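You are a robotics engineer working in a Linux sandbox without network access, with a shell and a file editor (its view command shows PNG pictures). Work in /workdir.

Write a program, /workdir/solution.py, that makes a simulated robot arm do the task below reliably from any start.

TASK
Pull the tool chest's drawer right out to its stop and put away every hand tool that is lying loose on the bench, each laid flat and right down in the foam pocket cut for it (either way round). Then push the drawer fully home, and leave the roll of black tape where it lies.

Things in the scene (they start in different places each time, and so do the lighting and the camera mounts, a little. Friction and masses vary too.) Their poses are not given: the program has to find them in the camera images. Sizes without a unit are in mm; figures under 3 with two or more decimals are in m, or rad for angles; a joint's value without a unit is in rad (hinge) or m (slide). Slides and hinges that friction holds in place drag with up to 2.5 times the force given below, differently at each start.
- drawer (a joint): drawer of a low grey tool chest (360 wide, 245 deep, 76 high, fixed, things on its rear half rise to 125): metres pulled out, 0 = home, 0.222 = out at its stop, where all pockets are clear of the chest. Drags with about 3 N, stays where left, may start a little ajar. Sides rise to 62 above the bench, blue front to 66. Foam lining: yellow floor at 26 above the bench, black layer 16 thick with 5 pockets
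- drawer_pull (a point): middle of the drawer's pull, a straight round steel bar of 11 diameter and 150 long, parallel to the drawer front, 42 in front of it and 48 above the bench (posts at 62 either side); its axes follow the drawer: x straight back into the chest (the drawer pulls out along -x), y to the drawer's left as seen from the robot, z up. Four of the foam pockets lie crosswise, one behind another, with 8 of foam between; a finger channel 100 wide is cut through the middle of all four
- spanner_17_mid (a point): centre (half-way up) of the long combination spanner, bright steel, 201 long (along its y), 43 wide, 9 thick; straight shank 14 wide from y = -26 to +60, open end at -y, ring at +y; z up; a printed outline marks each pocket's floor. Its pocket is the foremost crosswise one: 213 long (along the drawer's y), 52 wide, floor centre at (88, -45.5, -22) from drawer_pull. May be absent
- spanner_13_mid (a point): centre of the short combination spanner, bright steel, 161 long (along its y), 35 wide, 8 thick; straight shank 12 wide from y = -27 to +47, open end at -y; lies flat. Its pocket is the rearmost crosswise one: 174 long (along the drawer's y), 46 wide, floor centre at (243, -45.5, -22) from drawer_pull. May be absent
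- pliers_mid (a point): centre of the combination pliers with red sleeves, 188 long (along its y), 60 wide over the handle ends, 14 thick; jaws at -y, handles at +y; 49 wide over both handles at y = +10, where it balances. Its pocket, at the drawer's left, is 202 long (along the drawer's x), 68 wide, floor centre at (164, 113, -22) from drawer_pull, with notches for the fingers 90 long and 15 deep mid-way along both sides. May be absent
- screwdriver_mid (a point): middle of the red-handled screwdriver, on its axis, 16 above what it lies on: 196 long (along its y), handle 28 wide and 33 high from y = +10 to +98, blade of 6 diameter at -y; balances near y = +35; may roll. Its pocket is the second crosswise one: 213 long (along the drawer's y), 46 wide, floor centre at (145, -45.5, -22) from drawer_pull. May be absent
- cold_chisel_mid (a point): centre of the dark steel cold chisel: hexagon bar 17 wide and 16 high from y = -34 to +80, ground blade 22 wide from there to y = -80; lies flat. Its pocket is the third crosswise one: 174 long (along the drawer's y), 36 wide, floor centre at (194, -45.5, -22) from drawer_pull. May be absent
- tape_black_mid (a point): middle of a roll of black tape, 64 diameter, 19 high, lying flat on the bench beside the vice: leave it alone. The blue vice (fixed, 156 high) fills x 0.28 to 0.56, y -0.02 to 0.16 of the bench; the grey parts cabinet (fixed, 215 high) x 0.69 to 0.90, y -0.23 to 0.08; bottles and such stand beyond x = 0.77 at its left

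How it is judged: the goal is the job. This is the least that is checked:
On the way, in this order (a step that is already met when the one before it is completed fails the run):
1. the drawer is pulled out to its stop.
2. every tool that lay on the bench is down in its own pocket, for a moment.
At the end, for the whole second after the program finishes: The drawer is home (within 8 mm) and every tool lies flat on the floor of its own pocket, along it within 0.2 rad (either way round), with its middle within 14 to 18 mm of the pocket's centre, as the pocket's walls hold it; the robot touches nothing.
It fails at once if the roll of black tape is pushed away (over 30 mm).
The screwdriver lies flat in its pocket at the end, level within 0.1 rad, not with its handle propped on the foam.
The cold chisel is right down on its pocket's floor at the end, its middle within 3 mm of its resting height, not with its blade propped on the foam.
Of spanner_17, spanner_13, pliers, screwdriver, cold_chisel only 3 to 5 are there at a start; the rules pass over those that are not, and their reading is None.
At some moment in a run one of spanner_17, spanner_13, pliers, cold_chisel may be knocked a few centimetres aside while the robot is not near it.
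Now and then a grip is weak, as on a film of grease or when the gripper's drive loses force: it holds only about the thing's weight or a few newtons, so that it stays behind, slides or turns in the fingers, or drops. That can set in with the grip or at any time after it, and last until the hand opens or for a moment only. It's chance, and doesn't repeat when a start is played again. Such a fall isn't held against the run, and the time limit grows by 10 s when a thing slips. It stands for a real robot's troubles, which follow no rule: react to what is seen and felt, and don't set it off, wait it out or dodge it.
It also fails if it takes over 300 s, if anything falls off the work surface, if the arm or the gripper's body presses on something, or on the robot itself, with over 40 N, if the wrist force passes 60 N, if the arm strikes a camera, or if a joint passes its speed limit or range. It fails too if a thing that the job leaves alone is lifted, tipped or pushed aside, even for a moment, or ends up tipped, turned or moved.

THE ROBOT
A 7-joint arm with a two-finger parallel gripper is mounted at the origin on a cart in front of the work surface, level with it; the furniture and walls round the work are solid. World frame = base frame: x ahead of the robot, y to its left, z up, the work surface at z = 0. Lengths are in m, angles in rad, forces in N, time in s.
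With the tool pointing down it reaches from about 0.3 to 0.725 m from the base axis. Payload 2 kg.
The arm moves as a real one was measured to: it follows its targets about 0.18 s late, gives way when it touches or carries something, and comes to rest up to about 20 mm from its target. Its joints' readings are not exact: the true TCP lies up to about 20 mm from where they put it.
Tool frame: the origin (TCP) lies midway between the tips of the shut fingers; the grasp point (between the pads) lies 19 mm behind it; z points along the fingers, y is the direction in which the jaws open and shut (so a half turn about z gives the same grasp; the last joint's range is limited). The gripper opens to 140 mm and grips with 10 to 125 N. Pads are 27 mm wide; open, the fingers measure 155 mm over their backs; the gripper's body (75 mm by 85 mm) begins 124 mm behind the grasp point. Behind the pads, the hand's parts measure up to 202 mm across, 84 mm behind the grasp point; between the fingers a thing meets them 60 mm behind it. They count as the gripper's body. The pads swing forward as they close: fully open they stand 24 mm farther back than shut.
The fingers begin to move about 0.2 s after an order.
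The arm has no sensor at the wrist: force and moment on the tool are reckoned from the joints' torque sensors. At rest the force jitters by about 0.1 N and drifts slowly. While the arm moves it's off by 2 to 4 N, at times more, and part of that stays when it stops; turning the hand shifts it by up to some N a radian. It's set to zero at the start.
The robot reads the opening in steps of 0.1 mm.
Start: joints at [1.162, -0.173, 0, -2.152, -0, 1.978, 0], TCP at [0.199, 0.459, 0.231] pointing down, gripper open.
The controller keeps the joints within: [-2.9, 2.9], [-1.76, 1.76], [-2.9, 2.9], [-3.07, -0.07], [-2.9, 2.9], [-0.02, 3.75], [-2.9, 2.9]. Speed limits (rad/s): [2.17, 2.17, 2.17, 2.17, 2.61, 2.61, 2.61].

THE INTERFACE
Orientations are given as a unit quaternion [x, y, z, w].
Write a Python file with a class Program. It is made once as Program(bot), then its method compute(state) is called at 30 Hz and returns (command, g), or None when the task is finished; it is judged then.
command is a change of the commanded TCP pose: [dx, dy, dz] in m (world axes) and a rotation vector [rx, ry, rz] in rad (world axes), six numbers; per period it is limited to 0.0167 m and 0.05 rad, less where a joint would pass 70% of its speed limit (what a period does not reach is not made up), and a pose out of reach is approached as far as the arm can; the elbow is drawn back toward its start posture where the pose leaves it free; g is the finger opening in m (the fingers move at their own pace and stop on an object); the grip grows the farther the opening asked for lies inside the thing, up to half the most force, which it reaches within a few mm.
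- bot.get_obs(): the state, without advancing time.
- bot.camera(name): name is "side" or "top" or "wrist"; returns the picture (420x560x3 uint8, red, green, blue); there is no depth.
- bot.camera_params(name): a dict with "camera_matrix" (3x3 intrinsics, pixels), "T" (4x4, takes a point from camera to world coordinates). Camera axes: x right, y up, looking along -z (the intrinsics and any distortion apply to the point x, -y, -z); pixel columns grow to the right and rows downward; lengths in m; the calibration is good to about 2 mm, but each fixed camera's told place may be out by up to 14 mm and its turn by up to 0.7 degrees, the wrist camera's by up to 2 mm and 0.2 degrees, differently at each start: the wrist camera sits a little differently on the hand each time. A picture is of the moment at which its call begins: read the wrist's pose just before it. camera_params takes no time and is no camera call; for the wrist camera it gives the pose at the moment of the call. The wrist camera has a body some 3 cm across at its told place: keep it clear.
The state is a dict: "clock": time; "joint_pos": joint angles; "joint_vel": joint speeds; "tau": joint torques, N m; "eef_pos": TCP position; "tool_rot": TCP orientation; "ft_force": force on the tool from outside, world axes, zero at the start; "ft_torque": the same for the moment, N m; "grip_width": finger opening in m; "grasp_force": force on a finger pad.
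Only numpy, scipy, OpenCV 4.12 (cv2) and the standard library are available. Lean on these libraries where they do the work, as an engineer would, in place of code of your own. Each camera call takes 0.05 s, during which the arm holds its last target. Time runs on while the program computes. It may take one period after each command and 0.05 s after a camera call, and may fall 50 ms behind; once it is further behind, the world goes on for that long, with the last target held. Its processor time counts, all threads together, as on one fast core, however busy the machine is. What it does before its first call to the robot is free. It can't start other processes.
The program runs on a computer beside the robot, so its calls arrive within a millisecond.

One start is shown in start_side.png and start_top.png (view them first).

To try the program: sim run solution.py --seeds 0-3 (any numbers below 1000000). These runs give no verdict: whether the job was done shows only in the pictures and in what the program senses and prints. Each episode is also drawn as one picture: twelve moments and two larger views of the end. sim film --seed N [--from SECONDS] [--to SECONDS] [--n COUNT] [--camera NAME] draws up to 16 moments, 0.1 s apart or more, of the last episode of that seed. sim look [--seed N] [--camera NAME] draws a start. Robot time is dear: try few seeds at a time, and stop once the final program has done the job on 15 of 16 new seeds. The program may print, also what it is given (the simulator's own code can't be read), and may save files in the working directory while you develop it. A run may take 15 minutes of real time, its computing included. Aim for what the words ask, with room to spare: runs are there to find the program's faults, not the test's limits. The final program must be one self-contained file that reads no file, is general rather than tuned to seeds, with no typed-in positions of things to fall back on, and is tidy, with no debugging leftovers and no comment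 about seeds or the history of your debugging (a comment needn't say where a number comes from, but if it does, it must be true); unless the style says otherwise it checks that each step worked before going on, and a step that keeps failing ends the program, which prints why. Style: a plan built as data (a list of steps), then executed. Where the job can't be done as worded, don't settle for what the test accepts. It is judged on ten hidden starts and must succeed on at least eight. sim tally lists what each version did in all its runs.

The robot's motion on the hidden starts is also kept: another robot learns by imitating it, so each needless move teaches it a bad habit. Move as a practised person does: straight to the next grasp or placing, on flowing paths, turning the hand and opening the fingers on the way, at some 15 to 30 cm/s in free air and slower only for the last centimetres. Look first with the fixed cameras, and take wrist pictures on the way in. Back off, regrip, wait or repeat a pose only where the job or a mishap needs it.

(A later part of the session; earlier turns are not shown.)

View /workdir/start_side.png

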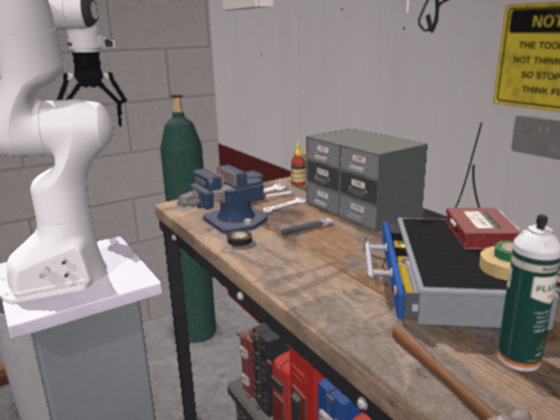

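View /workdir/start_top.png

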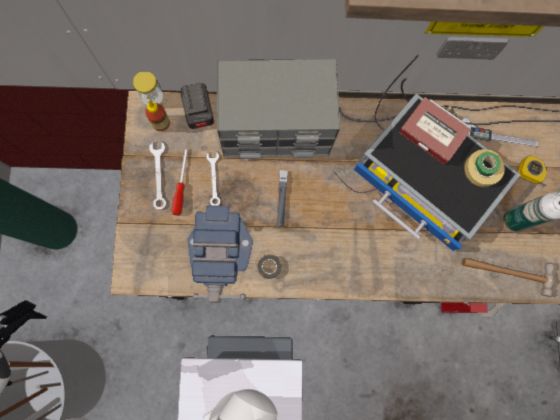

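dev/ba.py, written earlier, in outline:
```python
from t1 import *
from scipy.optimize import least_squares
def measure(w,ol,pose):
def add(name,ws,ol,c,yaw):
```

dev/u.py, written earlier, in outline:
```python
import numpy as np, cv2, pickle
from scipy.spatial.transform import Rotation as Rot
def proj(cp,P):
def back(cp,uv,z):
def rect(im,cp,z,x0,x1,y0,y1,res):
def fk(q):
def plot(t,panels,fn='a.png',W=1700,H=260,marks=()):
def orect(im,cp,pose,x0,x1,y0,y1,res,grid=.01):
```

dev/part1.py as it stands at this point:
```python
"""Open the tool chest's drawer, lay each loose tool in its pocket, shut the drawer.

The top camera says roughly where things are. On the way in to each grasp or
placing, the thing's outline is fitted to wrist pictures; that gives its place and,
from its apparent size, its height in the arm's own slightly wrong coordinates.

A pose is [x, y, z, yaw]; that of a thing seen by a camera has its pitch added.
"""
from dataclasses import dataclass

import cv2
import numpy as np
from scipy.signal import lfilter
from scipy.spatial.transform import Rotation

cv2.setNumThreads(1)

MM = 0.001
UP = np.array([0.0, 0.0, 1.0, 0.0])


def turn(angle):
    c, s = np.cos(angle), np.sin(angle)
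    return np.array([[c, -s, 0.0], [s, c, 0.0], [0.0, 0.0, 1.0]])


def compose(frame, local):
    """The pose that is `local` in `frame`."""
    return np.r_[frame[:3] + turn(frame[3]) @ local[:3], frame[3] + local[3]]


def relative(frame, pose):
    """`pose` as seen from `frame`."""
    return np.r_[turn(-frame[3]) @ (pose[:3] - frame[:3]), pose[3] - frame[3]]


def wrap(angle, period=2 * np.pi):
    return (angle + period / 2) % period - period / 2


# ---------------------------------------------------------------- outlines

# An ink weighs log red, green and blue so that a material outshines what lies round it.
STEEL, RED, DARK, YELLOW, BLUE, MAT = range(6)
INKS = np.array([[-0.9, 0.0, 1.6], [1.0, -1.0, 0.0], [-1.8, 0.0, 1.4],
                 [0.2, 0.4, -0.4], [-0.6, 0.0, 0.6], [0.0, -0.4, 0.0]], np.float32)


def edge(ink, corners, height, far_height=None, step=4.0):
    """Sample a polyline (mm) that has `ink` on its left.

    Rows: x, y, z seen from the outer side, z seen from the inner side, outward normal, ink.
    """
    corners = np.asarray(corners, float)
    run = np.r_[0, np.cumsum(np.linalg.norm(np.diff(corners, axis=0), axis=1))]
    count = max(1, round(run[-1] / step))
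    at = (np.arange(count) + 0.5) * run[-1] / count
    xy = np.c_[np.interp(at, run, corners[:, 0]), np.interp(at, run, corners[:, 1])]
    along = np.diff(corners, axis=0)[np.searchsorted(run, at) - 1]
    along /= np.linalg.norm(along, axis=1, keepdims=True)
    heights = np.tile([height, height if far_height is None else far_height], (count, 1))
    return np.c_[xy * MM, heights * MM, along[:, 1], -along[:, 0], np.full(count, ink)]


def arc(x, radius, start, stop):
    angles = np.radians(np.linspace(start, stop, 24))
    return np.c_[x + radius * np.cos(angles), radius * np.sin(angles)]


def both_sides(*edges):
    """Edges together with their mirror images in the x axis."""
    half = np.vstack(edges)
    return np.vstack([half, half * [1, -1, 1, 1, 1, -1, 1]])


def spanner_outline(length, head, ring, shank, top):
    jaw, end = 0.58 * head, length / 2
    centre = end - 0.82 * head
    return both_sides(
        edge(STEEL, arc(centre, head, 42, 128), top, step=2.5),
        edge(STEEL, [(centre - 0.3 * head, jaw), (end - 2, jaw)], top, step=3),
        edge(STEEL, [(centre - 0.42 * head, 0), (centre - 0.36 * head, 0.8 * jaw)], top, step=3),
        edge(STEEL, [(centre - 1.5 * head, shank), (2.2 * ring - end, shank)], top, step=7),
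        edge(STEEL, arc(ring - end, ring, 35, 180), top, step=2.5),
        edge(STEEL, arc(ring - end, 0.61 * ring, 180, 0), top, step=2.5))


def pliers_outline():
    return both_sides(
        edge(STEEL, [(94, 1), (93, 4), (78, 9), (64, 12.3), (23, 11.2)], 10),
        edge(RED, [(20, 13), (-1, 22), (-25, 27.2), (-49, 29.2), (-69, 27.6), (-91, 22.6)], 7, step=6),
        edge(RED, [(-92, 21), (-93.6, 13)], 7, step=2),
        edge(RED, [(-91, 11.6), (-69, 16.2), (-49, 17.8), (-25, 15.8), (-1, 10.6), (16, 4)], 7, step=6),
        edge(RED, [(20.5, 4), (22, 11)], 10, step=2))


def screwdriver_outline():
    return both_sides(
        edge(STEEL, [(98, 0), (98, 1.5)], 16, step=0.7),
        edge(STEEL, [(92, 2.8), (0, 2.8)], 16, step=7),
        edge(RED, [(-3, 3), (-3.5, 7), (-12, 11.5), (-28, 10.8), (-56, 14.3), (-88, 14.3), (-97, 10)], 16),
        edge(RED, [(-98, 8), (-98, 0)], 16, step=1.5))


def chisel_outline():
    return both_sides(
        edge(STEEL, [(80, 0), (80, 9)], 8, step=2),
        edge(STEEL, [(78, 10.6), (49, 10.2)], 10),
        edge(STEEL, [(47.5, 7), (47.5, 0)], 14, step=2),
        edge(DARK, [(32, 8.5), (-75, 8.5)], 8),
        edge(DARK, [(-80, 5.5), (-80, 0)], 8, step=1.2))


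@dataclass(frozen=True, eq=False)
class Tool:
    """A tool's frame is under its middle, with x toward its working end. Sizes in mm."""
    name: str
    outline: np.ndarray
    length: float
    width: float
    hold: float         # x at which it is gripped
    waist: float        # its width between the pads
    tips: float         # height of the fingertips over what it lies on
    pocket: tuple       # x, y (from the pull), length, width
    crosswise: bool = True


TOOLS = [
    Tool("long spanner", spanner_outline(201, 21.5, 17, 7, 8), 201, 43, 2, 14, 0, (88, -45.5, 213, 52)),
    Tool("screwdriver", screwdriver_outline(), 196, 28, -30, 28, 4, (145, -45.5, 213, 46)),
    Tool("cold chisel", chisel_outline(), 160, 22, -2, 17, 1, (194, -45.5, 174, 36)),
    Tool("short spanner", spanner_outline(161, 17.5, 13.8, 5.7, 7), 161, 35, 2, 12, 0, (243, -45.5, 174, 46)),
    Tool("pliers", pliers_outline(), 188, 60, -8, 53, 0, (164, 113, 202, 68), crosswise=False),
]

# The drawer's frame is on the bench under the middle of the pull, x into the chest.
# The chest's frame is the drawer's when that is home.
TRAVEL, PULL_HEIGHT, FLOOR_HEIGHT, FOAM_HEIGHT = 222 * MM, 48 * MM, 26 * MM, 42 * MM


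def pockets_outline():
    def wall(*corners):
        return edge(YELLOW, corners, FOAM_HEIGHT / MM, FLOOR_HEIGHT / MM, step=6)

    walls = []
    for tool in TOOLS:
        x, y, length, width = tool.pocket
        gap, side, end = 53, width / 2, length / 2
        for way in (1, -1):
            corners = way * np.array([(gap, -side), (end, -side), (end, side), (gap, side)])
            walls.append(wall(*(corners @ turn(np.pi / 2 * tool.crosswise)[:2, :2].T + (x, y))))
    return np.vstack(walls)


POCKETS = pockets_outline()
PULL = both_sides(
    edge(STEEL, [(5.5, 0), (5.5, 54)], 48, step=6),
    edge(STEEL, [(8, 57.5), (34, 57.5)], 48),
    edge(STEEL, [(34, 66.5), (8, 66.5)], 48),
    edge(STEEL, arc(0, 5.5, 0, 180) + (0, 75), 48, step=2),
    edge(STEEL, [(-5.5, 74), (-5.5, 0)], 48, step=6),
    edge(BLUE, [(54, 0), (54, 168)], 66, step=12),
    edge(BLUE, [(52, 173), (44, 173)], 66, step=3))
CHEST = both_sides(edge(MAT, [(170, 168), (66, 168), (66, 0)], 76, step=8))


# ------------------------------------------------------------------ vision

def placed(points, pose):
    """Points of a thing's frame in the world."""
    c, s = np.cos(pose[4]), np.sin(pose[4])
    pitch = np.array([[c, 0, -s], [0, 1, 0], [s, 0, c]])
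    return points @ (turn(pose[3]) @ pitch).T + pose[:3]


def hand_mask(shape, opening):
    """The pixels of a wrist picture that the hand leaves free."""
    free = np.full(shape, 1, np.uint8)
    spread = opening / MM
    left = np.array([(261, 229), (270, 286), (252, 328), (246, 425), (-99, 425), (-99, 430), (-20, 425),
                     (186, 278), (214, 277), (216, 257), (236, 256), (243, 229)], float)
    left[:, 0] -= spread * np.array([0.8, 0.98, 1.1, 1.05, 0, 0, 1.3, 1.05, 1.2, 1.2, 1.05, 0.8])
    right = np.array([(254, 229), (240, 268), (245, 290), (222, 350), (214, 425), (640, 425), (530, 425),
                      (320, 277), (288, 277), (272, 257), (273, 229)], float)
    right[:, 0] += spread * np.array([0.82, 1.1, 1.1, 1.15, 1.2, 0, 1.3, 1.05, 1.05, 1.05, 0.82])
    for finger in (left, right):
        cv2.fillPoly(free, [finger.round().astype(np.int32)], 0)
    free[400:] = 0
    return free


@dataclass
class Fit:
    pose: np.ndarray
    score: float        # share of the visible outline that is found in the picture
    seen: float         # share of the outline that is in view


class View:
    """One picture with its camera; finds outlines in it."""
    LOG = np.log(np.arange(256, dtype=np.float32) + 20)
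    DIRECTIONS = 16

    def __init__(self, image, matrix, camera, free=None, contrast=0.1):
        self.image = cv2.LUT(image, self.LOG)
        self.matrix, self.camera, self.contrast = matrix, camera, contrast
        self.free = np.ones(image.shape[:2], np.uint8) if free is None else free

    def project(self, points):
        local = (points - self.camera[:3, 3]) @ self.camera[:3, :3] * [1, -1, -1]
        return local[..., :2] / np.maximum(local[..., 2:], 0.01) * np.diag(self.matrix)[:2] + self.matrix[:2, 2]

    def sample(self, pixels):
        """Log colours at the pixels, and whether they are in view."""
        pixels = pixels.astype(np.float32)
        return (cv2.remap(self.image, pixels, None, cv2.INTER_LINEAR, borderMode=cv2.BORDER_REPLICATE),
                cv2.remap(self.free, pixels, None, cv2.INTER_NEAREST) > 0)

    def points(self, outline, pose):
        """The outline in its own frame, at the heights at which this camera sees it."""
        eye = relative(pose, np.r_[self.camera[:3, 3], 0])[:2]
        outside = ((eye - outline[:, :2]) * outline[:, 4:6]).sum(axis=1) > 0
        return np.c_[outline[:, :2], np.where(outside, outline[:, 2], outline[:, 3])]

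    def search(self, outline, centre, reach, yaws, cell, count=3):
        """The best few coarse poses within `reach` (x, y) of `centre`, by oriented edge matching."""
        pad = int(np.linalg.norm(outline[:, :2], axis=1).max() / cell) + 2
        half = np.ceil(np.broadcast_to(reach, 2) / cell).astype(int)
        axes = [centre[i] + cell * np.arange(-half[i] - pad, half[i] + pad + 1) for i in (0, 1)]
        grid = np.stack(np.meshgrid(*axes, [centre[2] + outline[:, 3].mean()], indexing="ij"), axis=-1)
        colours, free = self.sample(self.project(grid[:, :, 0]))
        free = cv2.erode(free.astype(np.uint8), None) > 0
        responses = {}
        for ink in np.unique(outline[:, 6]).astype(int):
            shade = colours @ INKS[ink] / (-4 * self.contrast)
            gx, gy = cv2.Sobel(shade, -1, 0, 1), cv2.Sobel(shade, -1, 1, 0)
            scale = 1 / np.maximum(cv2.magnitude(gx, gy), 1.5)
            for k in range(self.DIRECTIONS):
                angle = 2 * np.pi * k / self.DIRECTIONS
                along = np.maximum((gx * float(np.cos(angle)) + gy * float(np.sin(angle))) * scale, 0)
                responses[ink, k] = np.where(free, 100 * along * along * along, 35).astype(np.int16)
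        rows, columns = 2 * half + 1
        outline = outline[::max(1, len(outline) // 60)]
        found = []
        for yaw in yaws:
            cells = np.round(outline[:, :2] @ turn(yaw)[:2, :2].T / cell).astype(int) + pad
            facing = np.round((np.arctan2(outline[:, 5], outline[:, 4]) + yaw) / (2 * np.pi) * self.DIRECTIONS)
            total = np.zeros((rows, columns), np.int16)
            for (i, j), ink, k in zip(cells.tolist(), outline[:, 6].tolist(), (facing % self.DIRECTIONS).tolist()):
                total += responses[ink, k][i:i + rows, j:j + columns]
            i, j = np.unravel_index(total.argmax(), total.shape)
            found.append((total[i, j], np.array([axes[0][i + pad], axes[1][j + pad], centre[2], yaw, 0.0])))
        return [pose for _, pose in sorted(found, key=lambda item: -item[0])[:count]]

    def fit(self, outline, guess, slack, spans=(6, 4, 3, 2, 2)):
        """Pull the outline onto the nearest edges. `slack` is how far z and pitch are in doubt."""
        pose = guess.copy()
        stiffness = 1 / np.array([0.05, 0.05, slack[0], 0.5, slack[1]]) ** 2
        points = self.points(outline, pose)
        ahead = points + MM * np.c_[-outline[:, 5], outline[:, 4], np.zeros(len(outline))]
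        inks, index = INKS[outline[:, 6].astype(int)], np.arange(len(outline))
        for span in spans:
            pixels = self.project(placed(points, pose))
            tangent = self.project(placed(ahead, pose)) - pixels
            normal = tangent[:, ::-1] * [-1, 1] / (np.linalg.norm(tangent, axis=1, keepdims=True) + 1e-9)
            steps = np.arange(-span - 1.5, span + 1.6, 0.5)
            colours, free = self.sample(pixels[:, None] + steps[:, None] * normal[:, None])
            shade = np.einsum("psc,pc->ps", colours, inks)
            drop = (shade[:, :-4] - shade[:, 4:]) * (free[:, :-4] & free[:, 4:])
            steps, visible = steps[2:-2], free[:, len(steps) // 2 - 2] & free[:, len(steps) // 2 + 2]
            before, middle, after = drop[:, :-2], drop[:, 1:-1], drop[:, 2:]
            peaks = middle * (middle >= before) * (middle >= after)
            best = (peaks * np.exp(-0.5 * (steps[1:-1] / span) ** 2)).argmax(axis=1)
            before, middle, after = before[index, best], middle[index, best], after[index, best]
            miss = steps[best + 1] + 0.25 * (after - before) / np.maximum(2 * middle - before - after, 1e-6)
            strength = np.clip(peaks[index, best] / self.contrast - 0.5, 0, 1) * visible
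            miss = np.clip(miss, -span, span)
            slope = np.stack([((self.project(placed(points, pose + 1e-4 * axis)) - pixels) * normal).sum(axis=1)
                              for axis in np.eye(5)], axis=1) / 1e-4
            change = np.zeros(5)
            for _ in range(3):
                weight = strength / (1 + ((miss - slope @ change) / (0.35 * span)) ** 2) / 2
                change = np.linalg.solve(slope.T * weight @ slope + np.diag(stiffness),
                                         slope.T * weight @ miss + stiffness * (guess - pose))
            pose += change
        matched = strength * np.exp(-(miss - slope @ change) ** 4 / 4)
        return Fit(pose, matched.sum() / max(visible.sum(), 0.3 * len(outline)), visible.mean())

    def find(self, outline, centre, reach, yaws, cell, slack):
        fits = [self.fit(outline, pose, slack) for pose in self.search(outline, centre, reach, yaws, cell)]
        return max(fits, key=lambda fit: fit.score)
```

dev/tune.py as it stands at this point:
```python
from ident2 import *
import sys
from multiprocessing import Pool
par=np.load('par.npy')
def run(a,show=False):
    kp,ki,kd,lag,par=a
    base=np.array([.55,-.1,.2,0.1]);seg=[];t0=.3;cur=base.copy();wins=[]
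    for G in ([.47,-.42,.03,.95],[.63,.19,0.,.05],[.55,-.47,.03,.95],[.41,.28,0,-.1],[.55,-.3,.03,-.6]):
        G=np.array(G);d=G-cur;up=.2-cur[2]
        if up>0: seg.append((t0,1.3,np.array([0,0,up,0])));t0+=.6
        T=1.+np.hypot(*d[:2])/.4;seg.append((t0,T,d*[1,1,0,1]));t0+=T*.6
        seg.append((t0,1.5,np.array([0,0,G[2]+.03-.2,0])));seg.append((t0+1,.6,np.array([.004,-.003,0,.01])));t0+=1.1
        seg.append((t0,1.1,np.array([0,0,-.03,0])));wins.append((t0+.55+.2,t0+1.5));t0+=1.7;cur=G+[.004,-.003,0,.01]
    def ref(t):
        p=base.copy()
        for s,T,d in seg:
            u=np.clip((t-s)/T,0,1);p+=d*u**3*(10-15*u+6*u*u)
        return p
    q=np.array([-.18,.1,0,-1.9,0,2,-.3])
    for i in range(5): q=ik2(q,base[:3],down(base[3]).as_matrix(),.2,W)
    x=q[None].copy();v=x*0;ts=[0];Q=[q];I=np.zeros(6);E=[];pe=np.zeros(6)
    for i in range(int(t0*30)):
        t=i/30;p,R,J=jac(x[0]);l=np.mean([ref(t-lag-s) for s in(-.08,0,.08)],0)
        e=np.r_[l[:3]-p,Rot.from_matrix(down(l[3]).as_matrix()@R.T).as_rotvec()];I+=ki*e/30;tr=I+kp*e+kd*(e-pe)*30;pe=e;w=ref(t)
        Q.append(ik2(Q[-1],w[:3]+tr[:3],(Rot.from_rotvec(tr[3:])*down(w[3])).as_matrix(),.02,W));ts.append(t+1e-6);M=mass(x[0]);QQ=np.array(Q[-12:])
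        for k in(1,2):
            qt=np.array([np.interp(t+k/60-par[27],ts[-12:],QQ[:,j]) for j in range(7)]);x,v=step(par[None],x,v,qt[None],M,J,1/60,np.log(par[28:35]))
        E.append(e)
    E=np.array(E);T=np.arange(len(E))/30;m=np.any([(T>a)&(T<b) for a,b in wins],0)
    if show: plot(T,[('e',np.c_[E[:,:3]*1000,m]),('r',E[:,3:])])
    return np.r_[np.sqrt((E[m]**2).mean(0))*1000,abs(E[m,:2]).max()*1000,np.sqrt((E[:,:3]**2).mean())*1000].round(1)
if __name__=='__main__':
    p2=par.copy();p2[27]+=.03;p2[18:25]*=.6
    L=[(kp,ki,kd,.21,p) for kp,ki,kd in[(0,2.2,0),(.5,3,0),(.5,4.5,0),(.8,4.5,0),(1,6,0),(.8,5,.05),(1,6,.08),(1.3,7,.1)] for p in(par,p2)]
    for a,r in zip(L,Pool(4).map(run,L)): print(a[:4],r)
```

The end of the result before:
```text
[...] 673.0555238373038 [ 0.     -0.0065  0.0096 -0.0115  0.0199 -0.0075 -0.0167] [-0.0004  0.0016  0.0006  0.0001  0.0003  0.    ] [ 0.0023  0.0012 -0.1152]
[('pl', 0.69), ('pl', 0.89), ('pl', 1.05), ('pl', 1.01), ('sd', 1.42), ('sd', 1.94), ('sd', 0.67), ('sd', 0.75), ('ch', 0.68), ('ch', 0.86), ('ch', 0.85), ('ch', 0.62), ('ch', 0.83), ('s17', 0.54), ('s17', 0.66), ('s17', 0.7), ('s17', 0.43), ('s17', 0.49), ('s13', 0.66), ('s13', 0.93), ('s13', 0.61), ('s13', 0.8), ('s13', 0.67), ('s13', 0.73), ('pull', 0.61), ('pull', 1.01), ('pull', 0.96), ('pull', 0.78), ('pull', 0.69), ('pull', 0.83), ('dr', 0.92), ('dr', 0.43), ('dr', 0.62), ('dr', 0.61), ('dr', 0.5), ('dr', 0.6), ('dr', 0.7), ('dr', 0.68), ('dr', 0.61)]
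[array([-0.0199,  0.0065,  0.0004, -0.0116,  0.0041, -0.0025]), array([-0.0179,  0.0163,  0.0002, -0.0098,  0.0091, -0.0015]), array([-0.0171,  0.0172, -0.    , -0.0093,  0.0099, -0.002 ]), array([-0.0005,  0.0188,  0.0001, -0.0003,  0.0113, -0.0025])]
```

```bash
cd /workdir/dev; cat > ba2.py <<'E'
import ba
from ba import *
mode=[1e-6]*3
x0=np.r_[np.zeros(16),np.concatenate([init[n] for n in names])]
allo=list(obs)
wt=lambda x:np.r_[np.concatenate([e*(1 if o[0] in('pull','dr') else .25) for o,e in zip(obs,res(x,mode,True))]),res(x,mode)[-16:]]
r=least_squares(wt,x0,loss='soft_l1',f_scale=.7,x_scale=.01);x=r.x;print(x[:13])
def cal(w):
    q=w[3]['joint_pos'];X=np.linalg.inv(fk(q))@w[2]['T'];D=np.eye(4);D[:3,:3]=Rot.from_rotvec(x[7:10]).as_matrix();D[:3,3]=x[10:13]
    return (w[0],w[1],dict(w[2],T=fk(q+x[:7])@X@D),w[3])
o=[];P=lambda n:np.r_[x[16+3*names.index(n):][:2],0,x[18+3*names.index(n)],0]
for w,k,n in [(w1[3],4,'pl'),(w1[6],1,'sd'),(w1[7],2,'ch'),(w1[6],0,'s17'),(w1[10],3,'s13')]:
    w=cal(w);ol=S.TOOLS[k].outline;f=view(w).fit(ol,P(n),(1e-4,1e-4));print(n,f)
    o.append(show(w,ol,f.pose,-.105,.105,-.033,.033,.000125))
cv2.imwrite('a.png',np.vstack(o))
for ob in obs:
    w=cal(ob[1]);ol={'pl':S.TOOLS[4].outline,'sd':S.TOOLS[1].outline,'ch':S.TOOLS[2].outline,'s17':S.TOOLS[0].outline,'s13':S.TOOLS[3].outline,'pull':S.PULL,'dr':S.POCKETS}[ob[0]]
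    f=view(w).fit(ol,P(ob[0]),(.03,.003));print(ob[0],f.pose*[1000,1000,1000,1,1],round(f.score,2),round(f.seen,2))
for i in (4,5,6,16,19):
    f=view(cal(w2[i])).find(S.CHEST,S.compose(P('dr'),np.array([.222,0,0,0]))[:3],.02,[P('dr')[3]],.002,(1e-4,1e-4));print(S.relative(P('dr'),f.pose))
for ob,e in zip(obs,res(x,mode,True)):
    if ob[0]=='dr': print(e.mean())
E
python3 ba2.py
```

View /workdir/dev/a.png

```text
[ 0.      0.0061  0.0094 -0.0044  0.0212 -0.0123 -0.0184  0.0013  0.0027  0.0008  0.0004 -0.0004 -0.0001]
pl Fit(pose=array([ 0.419 ,  0.2807,  0.    ,  0.0502, -0.    ]), score=np.float64(0.7897382727414435), seen=np.float64(0.9375))
sd Fit(pose=array([ 0.6636,  0.261 , -0.    ,  0.0539, -0.    ]), score=np.float64(0.8738952588198382), seen=np.float64(1.0))
ch Fit(pose=array([0.6344, 0.1703, 0.    , 0.1006, 0.    ]), score=np.float64(0.7874874072507951), seen=np.float64(0.7553191489361702))
s17 Fit(pose=array([ 0.643 ,  0.0992,  0.    , -0.0091, -0.    ]), score=np.float64(0.9178517850102804), seen=np.float64(0.6811594202898551))
s13 Fit(pose=array([ 0.5957, -0.0884, -0.    ,  0.0875, -0.    ]), score=np.float64(0.816436425893819), seen=np.float64(1.0))
pl [417.2483 280.3686   4.6604   0.0512  -0.0002] 0.94 1.0
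pl [417.7318 280.7872   3.7504   0.0507  -0.0003] 0.89 1.0
pl [417.7446 280.9917   3.3509   0.0508  -0.0002] 0.85 0.95
pl [417.7992 280.9102   3.0052   0.0509  -0.0003] 0.85 0.93
sd [663.4795 260.2823  -8.6293   0.053   -0.0003] 0.99 1.0
sd [663.5699 261.2244   3.0747   0.0542   0.0005] 0.9 1.0
sd [663.7832 260.3008  -2.8784   0.046   -0.0001] 0.98 0.63
sd [663.6959 260.9512  -7.0189   0.042   -0.0001] 0.99 0.81
ch [630.8907 177.9027  27.7357   0.1033  -0.    ] 1.0 0.56
ch [634.1707 178.1224  19.9934   0.1041  -0.    ] 1.0 0.57
ch [634.2458 170.4296   1.0184   0.1009  -0.0001] 0.8 0.76
ch [632.1303 170.3263  27.6293   0.1026  -0.    ] 1.0 0.51
ch [632.1441 167.3501   3.5489   0.1071  -0.0001] 0.91 1.0
s17 [641.8665 101.3331   5.4302  -0.0101  -0.    ] 0.97 0.66
s17 [643.07   101.9811   4.4956  -0.0089  -0.0001] 0.94 0.67
s17 [643.0365 100.1471   2.3186  -0.0078  -0.    ] 0.9 0.62
s17 [642.1821  99.589    4.2148  -0.0118  -0.    ] 0.98 0.62
s17 [642.0709  96.9956   2.7631  -0.0148  -0.    ] 0.98 0.66
s13 [595.5573 -89.1856  -5.2319   0.0838  -0.0001] 0.96 1.0
s13 [596.3651 -89.2331  -4.6148   0.0826  -0.0003] 0.88 1.0
s13 [595.4504 -89.9556  -2.2283   0.0871  -0.0001] 0.97 1.0
s13 [595.7807 -87.4306  -3.9929   0.0804  -0.0002] 0.95 1.0
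s13 [595.8238 -89.1528  -3.5869   0.0797  -0.0001] 0.93 0.81
s13 [596.2762 -89.2848  -1.85     0.0759  -0.0003] 0.92 0.72
pull [ 547.0925 -413.9108   -1.6325   -0.6156    0.0001] 0.96 0.75
pull [ 547.6047 -414.828    -7.1161   -0.6136   -0.    ] 0.95 0.65
pull [ 547.7487 -419.1224   -9.3724   -0.6127    0.    ] 0.93 0.29
pull [ 546.7806 -414.9317   -6.2167   -0.6147   -0.    ] 0.95 0.53
pull [ 547.0951 -413.8785   -3.5893   -0.6154    0.0001] 0.95 0.77
pull [ 546.724  -413.6798    0.7038   -0.6138   -0.    ] 0.91 0.76
dr [ 381.9793 -297.9354    1.1631   -0.6137    0.0012] 0.85 0.43
dr [ 382.6038 -298.4905    0.7968   -0.6138    0.0006] 0.91 0.99
dr [ 382.6554 -298.4612    0.4854   -0.6139    0.0008] 0.86 0.89
dr [ 382.6829 -298.4922    0.6293   -0.6142   -0.0011] 0.88 0.45
dr [ 382.5841 -298.2672    0.1863   -0.6129    0.0008] 0.95 0.58
dr [ 382.6507 -298.4676    0.5921   -0.6139   -0.0012] 0.88 0.5
dr [ 382.6788 -298.4128    0.4573   -0.6142   -0.0009] 0.85 0.44
dr [ 382.6702 -298.4195    0.4599   -0.614    -0.0002] 0.86 0.42
dr [ 382.6366 -298.4429    0.643    -0.6142   -0.0009] 0.9 0.55
[ 0.2167  0.001  -0.      0.0004]
[0.2167 0.0012 0.     0.0003]
[ 0.2168  0.0011  0.     -0.0003]
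[ 0.2168  0.0011  0.     -0.0003]
[0.2166 0.001  0.     0.0003]
-0.6851689944059928
-0.280063468948587
-0.34883716051208863
-0.3972143802297784
-0.2967403598588148
-0.40794690162336544
-0.43952740034170323
-0.41146878800048947
-0.39495944912296416
```

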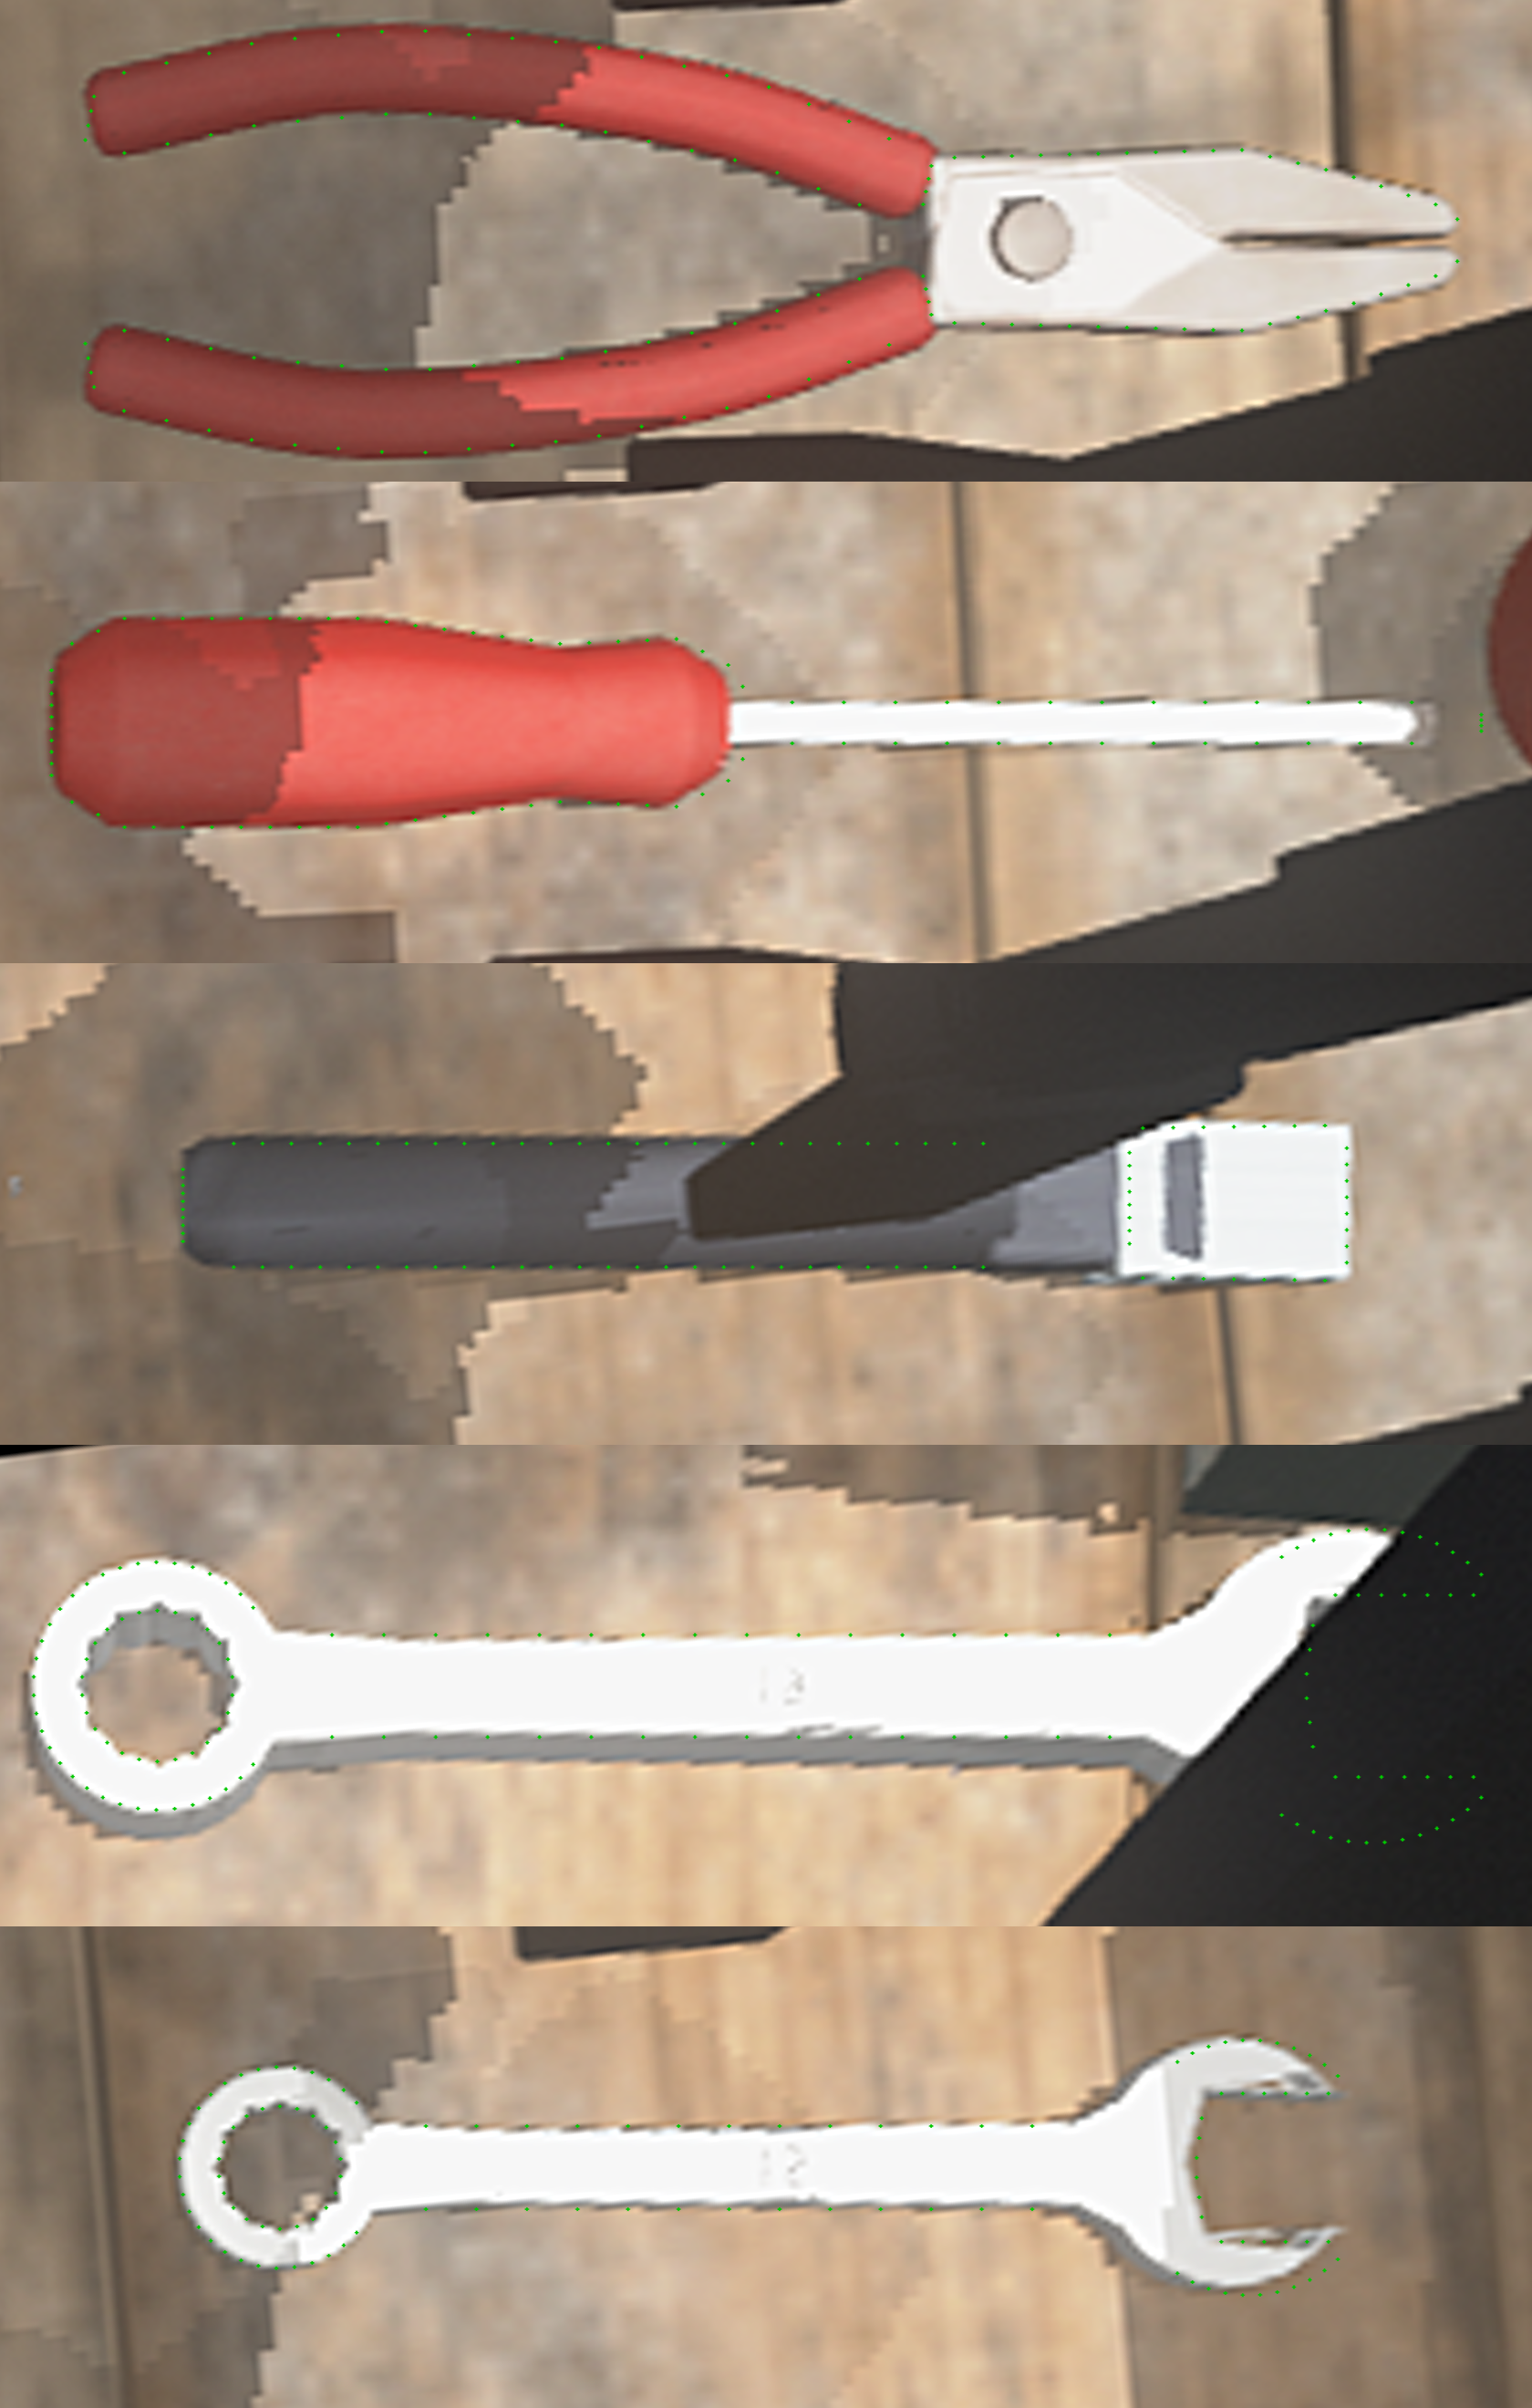

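```bash
cd /workdir; python3 - <<'E'
s=open('dev/part1.py').read()
a=s.index('from dataclasses')
s='''"""Open the tool chest's drawer, lay each loose tool in its pocket, shut the drawer.

The top camera says roughly where things are. On the way in to each grasp or placing,
the thing's outline is fitted to wrist pictures and the motion is corrected in flight.
The pictures of the drawer also reveal the errors in the arm's joint readings.

A pose is [x, y, z, yaw]; that of a thing seen by a camera has pitch and roll added.
"""
'''+s[a:]
s=s.replace("from scipy.spatial.transform","from scipy.spatial import ConvexHull\nfrom scipy.spatial.transform")
s=s.replace("(98, 0), (98, 1.5)","(92, 0), (92, 1.5)").replace("[(92, 2.8), (0, 2.8)]","[(88, 2.8), (0, 2.8)]").replace("(-3, 3), (-3.5, 7), (-12, 11.5), (-28, 10.8)","(-5, 3), (-6, 7), (-14, 11.5), (-28, 10.5)")
s=s.replace("(47.5, 7), (47.5, 0)","(46, 7), (46, 0)").replace("(32, 8.5), (-75, 8.5)","(32, 8.8), (-75, 8.8)").replace("(170, 168), (66, 168), (66, 0)","(170, 168), (61, 168), (61, 0)")
s=s.replace("spanner_outline(161, 17.5, 13.8, 5.7, 7)","spanner_outline(160, 17.2, 13.8, 5.5, 7)")
s=s.replace('''    c, s = np.cos(pose[4]), np.sin(pose[4])
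    pitch = np.array([[c, 0, -s], [0, 1, 0], [s, 0, c]])
    return points @ (turn(pose[3]) @ pitch).T + pose[:3]''','''    return points @ Rotation.from_euler("ZYX", pose[3:]).as_matrix().T + pose[:3]''')
s=s.replace("yaw, 0.0])))","yaw, 0, 0])))").replace("0.5, slack[1]])","0.5, slack[1], slack[2]])").replace("np.eye(5)","np.eye(6)").replace("np.zeros(5)","np.zeros(6)").replace("how far z and pitch are","how far z, pitch and roll are")
s=s.replace('''                change = np.linalg.solve(slope.T * weight @ slope + np.diag(stiffness),
                                         slope.T * weight @ miss + stiffness * (guess - pose))''','''                covariance = np.linalg.inv(slope.T * weight @ slope + np.diag(stiffness))
                change = covariance @ (slope.T * weight @ miss + stiffness * (guess - pose))''')
s=s.replace("return Fit(pose, matched.sum() / max(visible.sum(), 0.3 * len(outline)), visible.mean())","return Fit(pose, covariance, matched.sum() / max(visible.sum(), 0.3 * len(outline)))")
s=s.replace("    pose: np.ndarray\n    score","    pose: np.ndarray\n    covariance: np.ndarray\n    score").replace("    seen: float         # share of the outline that is in view\n","")
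s=s.replace('''        self.image = cv2.LUT(image, self.LOG)
''','''        self.picture, self.image = image, cv2.LUT(image, self.LOG)
''')
s=s.replace('''    def sample(self, pixels):''','''    def hide_prints(self, drawer):
        """Grey the drawer's floor so that the printed outlines vanish. Red stays red."""
        corners = np.array([(54, -165, 42), (290, -165, 42), (290, 165, 42), (54, 165, 42)]) * MM
        inside = np.zeros_like(self.free)
        cv2.fillPoly(inside, [self.project(placed(corners, drawer)).astype(np.int32)], 1)
        grey = cv2.transform(self.picture, np.array([[0, 0.735, 0.265]]))
        red = cv2.add(grey, cv2.transform(self.picture, np.array([[1, -1.3, 0]])))
        self.image = cv2.LUT(cv2.copyTo(cv2.merge([red, grey, grey]), inside, self.picture.copy()), self.LOG)
        return self

    def sample(self, pixels):''')
open('solution.py','w').write(s)
E
mkdir -p dev/top; for s in $(seq 0 47); do f=$(sim look --seed $s --camera top | cut -d' ' -f2); mv $f dev/top/$s.png; done
cd dev; cat > t2.py <<'E'
from u import *
import sys,time;sys.path.insert(0,'..')
import solution as S
cp=pickle.load(open('s0.pkl','rb'))['top'][1];FL=(1e-4,)*3
def one(n):
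    im=cv2.imread(f'top/{n}.png');v=S.View(im[...,::-1].copy(),cp['camera_matrix'],cp['T'])
    t=time.process_time();d=v.find(S.PULL,np.array([.55,-.42,0]),.2,np.arange(-1.3,.1,.04),.003,FL)
    c=v.find(S.CHEST,S.compose(d.pose,np.array([.03,0,0,0])),.04,[d.pose[3]],.003,FL)
    s=f'{n:2d} pull {d.score:.2f} chest {c.score:.2f} {S.relative(d.pose,c.pose)[:2]*1000}'
    F=[(S.PULL,d),(S.CHEST,c)]
    for T in S.TOOLS:
        f=v.find(T.outline,np.array([.55,.04,0]),(.22,.32),np.arange(0,6.28,.07),.003,FL);s+=f' {f.score:.2f}'+('*' if f.score>.65 else ' ')
        if f.score>.65: F.append((T.outline,f))
    im=cv2.resize(im,None,fx=2,fy=2)
    for ol,f in F:
        for p in v.project(S.placed(v.points(ol,f.pose),f.pose)): cv2.circle(im,(int(p[0]*2+1),int(p[1]*2+1)),0,(0,255,0),-1)
    return s+f' t={time.process_time()-t:.2f}',im[190:620,190:1030]
from multiprocessing import Pool
R=Pool(4).map(one,range(48))
for r in R: print(r[0])
cv2.imwrite('a.png',np.vstack([np.hstack([R[j][1],R[j+1][1]]) for j in(0,2,4,10)]))
E
OPENBLAS_NUM_THREADS=1 python3 t2.py
```

```text
 0 pull 0.97 chest 0.99 [26.1146  0.193 ] 0.72* 0.52  0.99* 0.98* 0.99* t=0.30
 1 pull 0.96 chest 1.00 [9.9872 1.0204] 0.98* 0.92* 0.69* 0.96* 0.99* t=0.29
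 2 pull 0.99 chest 0.79 [18.812   3.4726] 0.96* 0.98* 0.67* 0.98* 0.98* t=0.30
 3 pull 0.98 chest 0.85 [4.1647 1.497 ] 0.54  0.99* 0.99* 0.98* 0.87* t=0.30
 4 pull 0.98 chest 0.97 [19.6232  0.3929] 0.97* 0.50  0.98* 0.57  0.99* t=0.30
 5 pull 0.95 chest 0.79 [1.5736 5.0369] 0.90* 0.47  0.71* 0.87* 0.98* t=0.30
 6 pull 0.99 chest 0.79 [29.5067  3.3606] 0.57  0.99* 1.00* 0.99* 0.99* t=0.30
 7 pull 0.97 chest 0.99 [10.0911  1.2528] 0.59  0.97* 0.70* 0.83* 0.98* t=0.30
 8 pull 0.99 chest 0.80 [26.4227 -4.0278] 0.96* 0.98* 0.99* 0.57  0.99* t=0.30
 9 pull 0.99 chest 0.80 [20.9845  2.8953] 0.70* 0.99* 1.00* 0.98* 0.99* t=0.30
10 pull 0.96 chest 0.79 [14.869  5.976] 0.56  0.99* 1.00* 0.99* 0.99* t=0.31
11 pull 0.96 chest 0.98 [11.3815 -0.7578] 0.96* 0.95* 0.98* 0.98* 0.99* t=0.30
12 pull 0.97 chest 0.79 [10.111   5.7932] 0.95* 0.94* 0.93* 0.97* 0.30  t=0.30
13 pull 0.94 chest 1.00 [ 4.2964 -0.0548] 0.54  1.00* 0.89* 0.96* 0.99* t=0.31
14 pull 0.95 chest 1.00 [21.1819  0.0762] 0.97* 0.99* 0.99* 0.98* 0.88* t=0.30
15 pull 0.95 chest 1.00 [18.4757 -0.4694] 0.97* 0.99* 1.00* 0.59  1.00* t=0.30
16 pull 0.99 chest 0.79 [18.3034  3.8682] 0.59  0.99* 0.68* 0.98* 0.99* t=0.29
17 pull 0.95 chest 1.00 [7.7651 0.1038] 0.98* 0.89* 0.72* 0.58  0.99* t=0.30
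18 pull 0.98 chest 0.79 [29.467   3.3748] 0.90* 0.93* 0.99* 0.97* 0.98* t=0.30
19 pull 0.99 chest 0.79 [9.3158 4.4821] 0.93* 0.89* 1.00* 0.58  0.97* t=0.30
20 pull 0.98 chest 0.80 [23.8011 -0.7264] 0.95* 0.99* 0.70* 0.97* 0.99* t=0.30
21 pull 0.97 chest 0.79 [17.4519  5.0925] 0.63  0.97* 0.99* 0.98* 0.99* t=0.30
22 pull 0.98 chest 0.79 [14.1074  4.9986] 0.94* 0.96* 1.00* 0.98* 0.95* t=0.31
23 pull 0.97 chest 0.79 [19.5358  5.9217] 0.57  0.47  1.00* 0.97* 0.98* t=0.30
24 pull 0.96 chest 1.00 [18.0287 -0.1771] 0.99* 0.47  1.00* 0.98* 0.99* t=0.30
25 pull 0.88 chest 0.79 [-0.3648  5.467 ] 0.97* 0.99* 1.00* 0.98* 0.96* t=0.30
26 pull 0.99 chest 0.81 [24.2555  1.7286] 0.43  0.80* 0.99* 0.61  0.98* t=0.30
27 pull 0.95 chest 0.79 [26.4863  6.3659] 0.95* 0.99* 0.99* 0.78* 1.00* t=0.30
28 pull 0.96 chest 0.94 [2.3789 1.0431] 0.54  0.99* 0.97* 0.98* 0.99* t=0.30
29 pull 0.98 chest 0.80 [5.0383 2.3204] 0.52  0.98* 0.99* 0.94* 0.32  t=0.30
30 pull 0.98 chest 0.79 [22.4444  4.9542] 0.94* 0.52  0.99* 0.99* 0.99* t=0.29
31 pull 0.90 chest 0.79 [0.4303 5.7273] 0.96* 0.99* 0.87* 0.98* 1.00* t=0.29
32 pull 0.98 chest 0.79 [20.9398  4.4615] 0.54  0.78* 0.99* 0.99* 0.99* t=0.30
33 pull 0.97 chest 0.90 [17.7009  0.7281] 0.95* 0.97* 0.99* 0.98* 0.98* t=0.31
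34 pull 0.97 chest 1.00 [15.027   0.2791] 0.99* 0.40  0.99* 0.98* 0.31  t=0.30
35 pull 0.98 chest 0.83 [4.2103 1.9496] 0.97* 0.99* 0.99* 0.98* 0.98* t=0.30
36 pull 0.99 chest 0.80 [20.4772  2.2388] 0.51  0.97* 0.99* 0.89* 0.31  t=0.30
37 pull 0.99 chest 0.78 [10.3278 -2.0543] 0.95* 0.82* 0.70* 1.00* 0.34  t=0.31
38 pull 0.95 chest 1.00 [29.9482 -0.9349] 0.97* 0.45  0.99* 0.99* 0.99* t=0.30
39 pull 0.98 chest 0.96 [18.5834  0.2121] 0.96* 0.98* 0.99* 0.99* 0.84* t=0.30
40 pull 0.95 chest 1.00 [10.7423 -0.6396] 0.96* 0.99* 1.00* 0.98* 0.89* t=0.30
41 pull 0.99 chest 0.82 [25.8501  1.7381] 0.93* 0.99* 0.89* 0.99* 0.30  t=0.30
42 pull 0.95 chest 0.80 [2.8382 2.6889] 0.97* 0.99* 0.99* 0.58  0.31  t=0.30
43 pull 0.99 chest 0.80 [18.4469  3.561 ] 0.97* 0.46  1.00* 0.99* 0.99* t=0.30
44 pull 0.97 chest 0.94 [5.5859 0.5603] 0.96* 0.47  0.71* 0.88* 0.99* t=0.30
45 pull 0.98 chest 0.80 [15.212   1.3918] 0.96* 0.99* 0.99* 0.98* 0.89* t=0.30
46 pull 0.96 chest 1.00 [29.2401  0.4623] 0.68* 0.47  0.99* 0.99* 0.99* t=0.30
47 pull 0.94 chest 0.99 [31.4716 -1.034 ] 0.99* 0.89* 0.99* 0.98* 0.99* t=0.29
```

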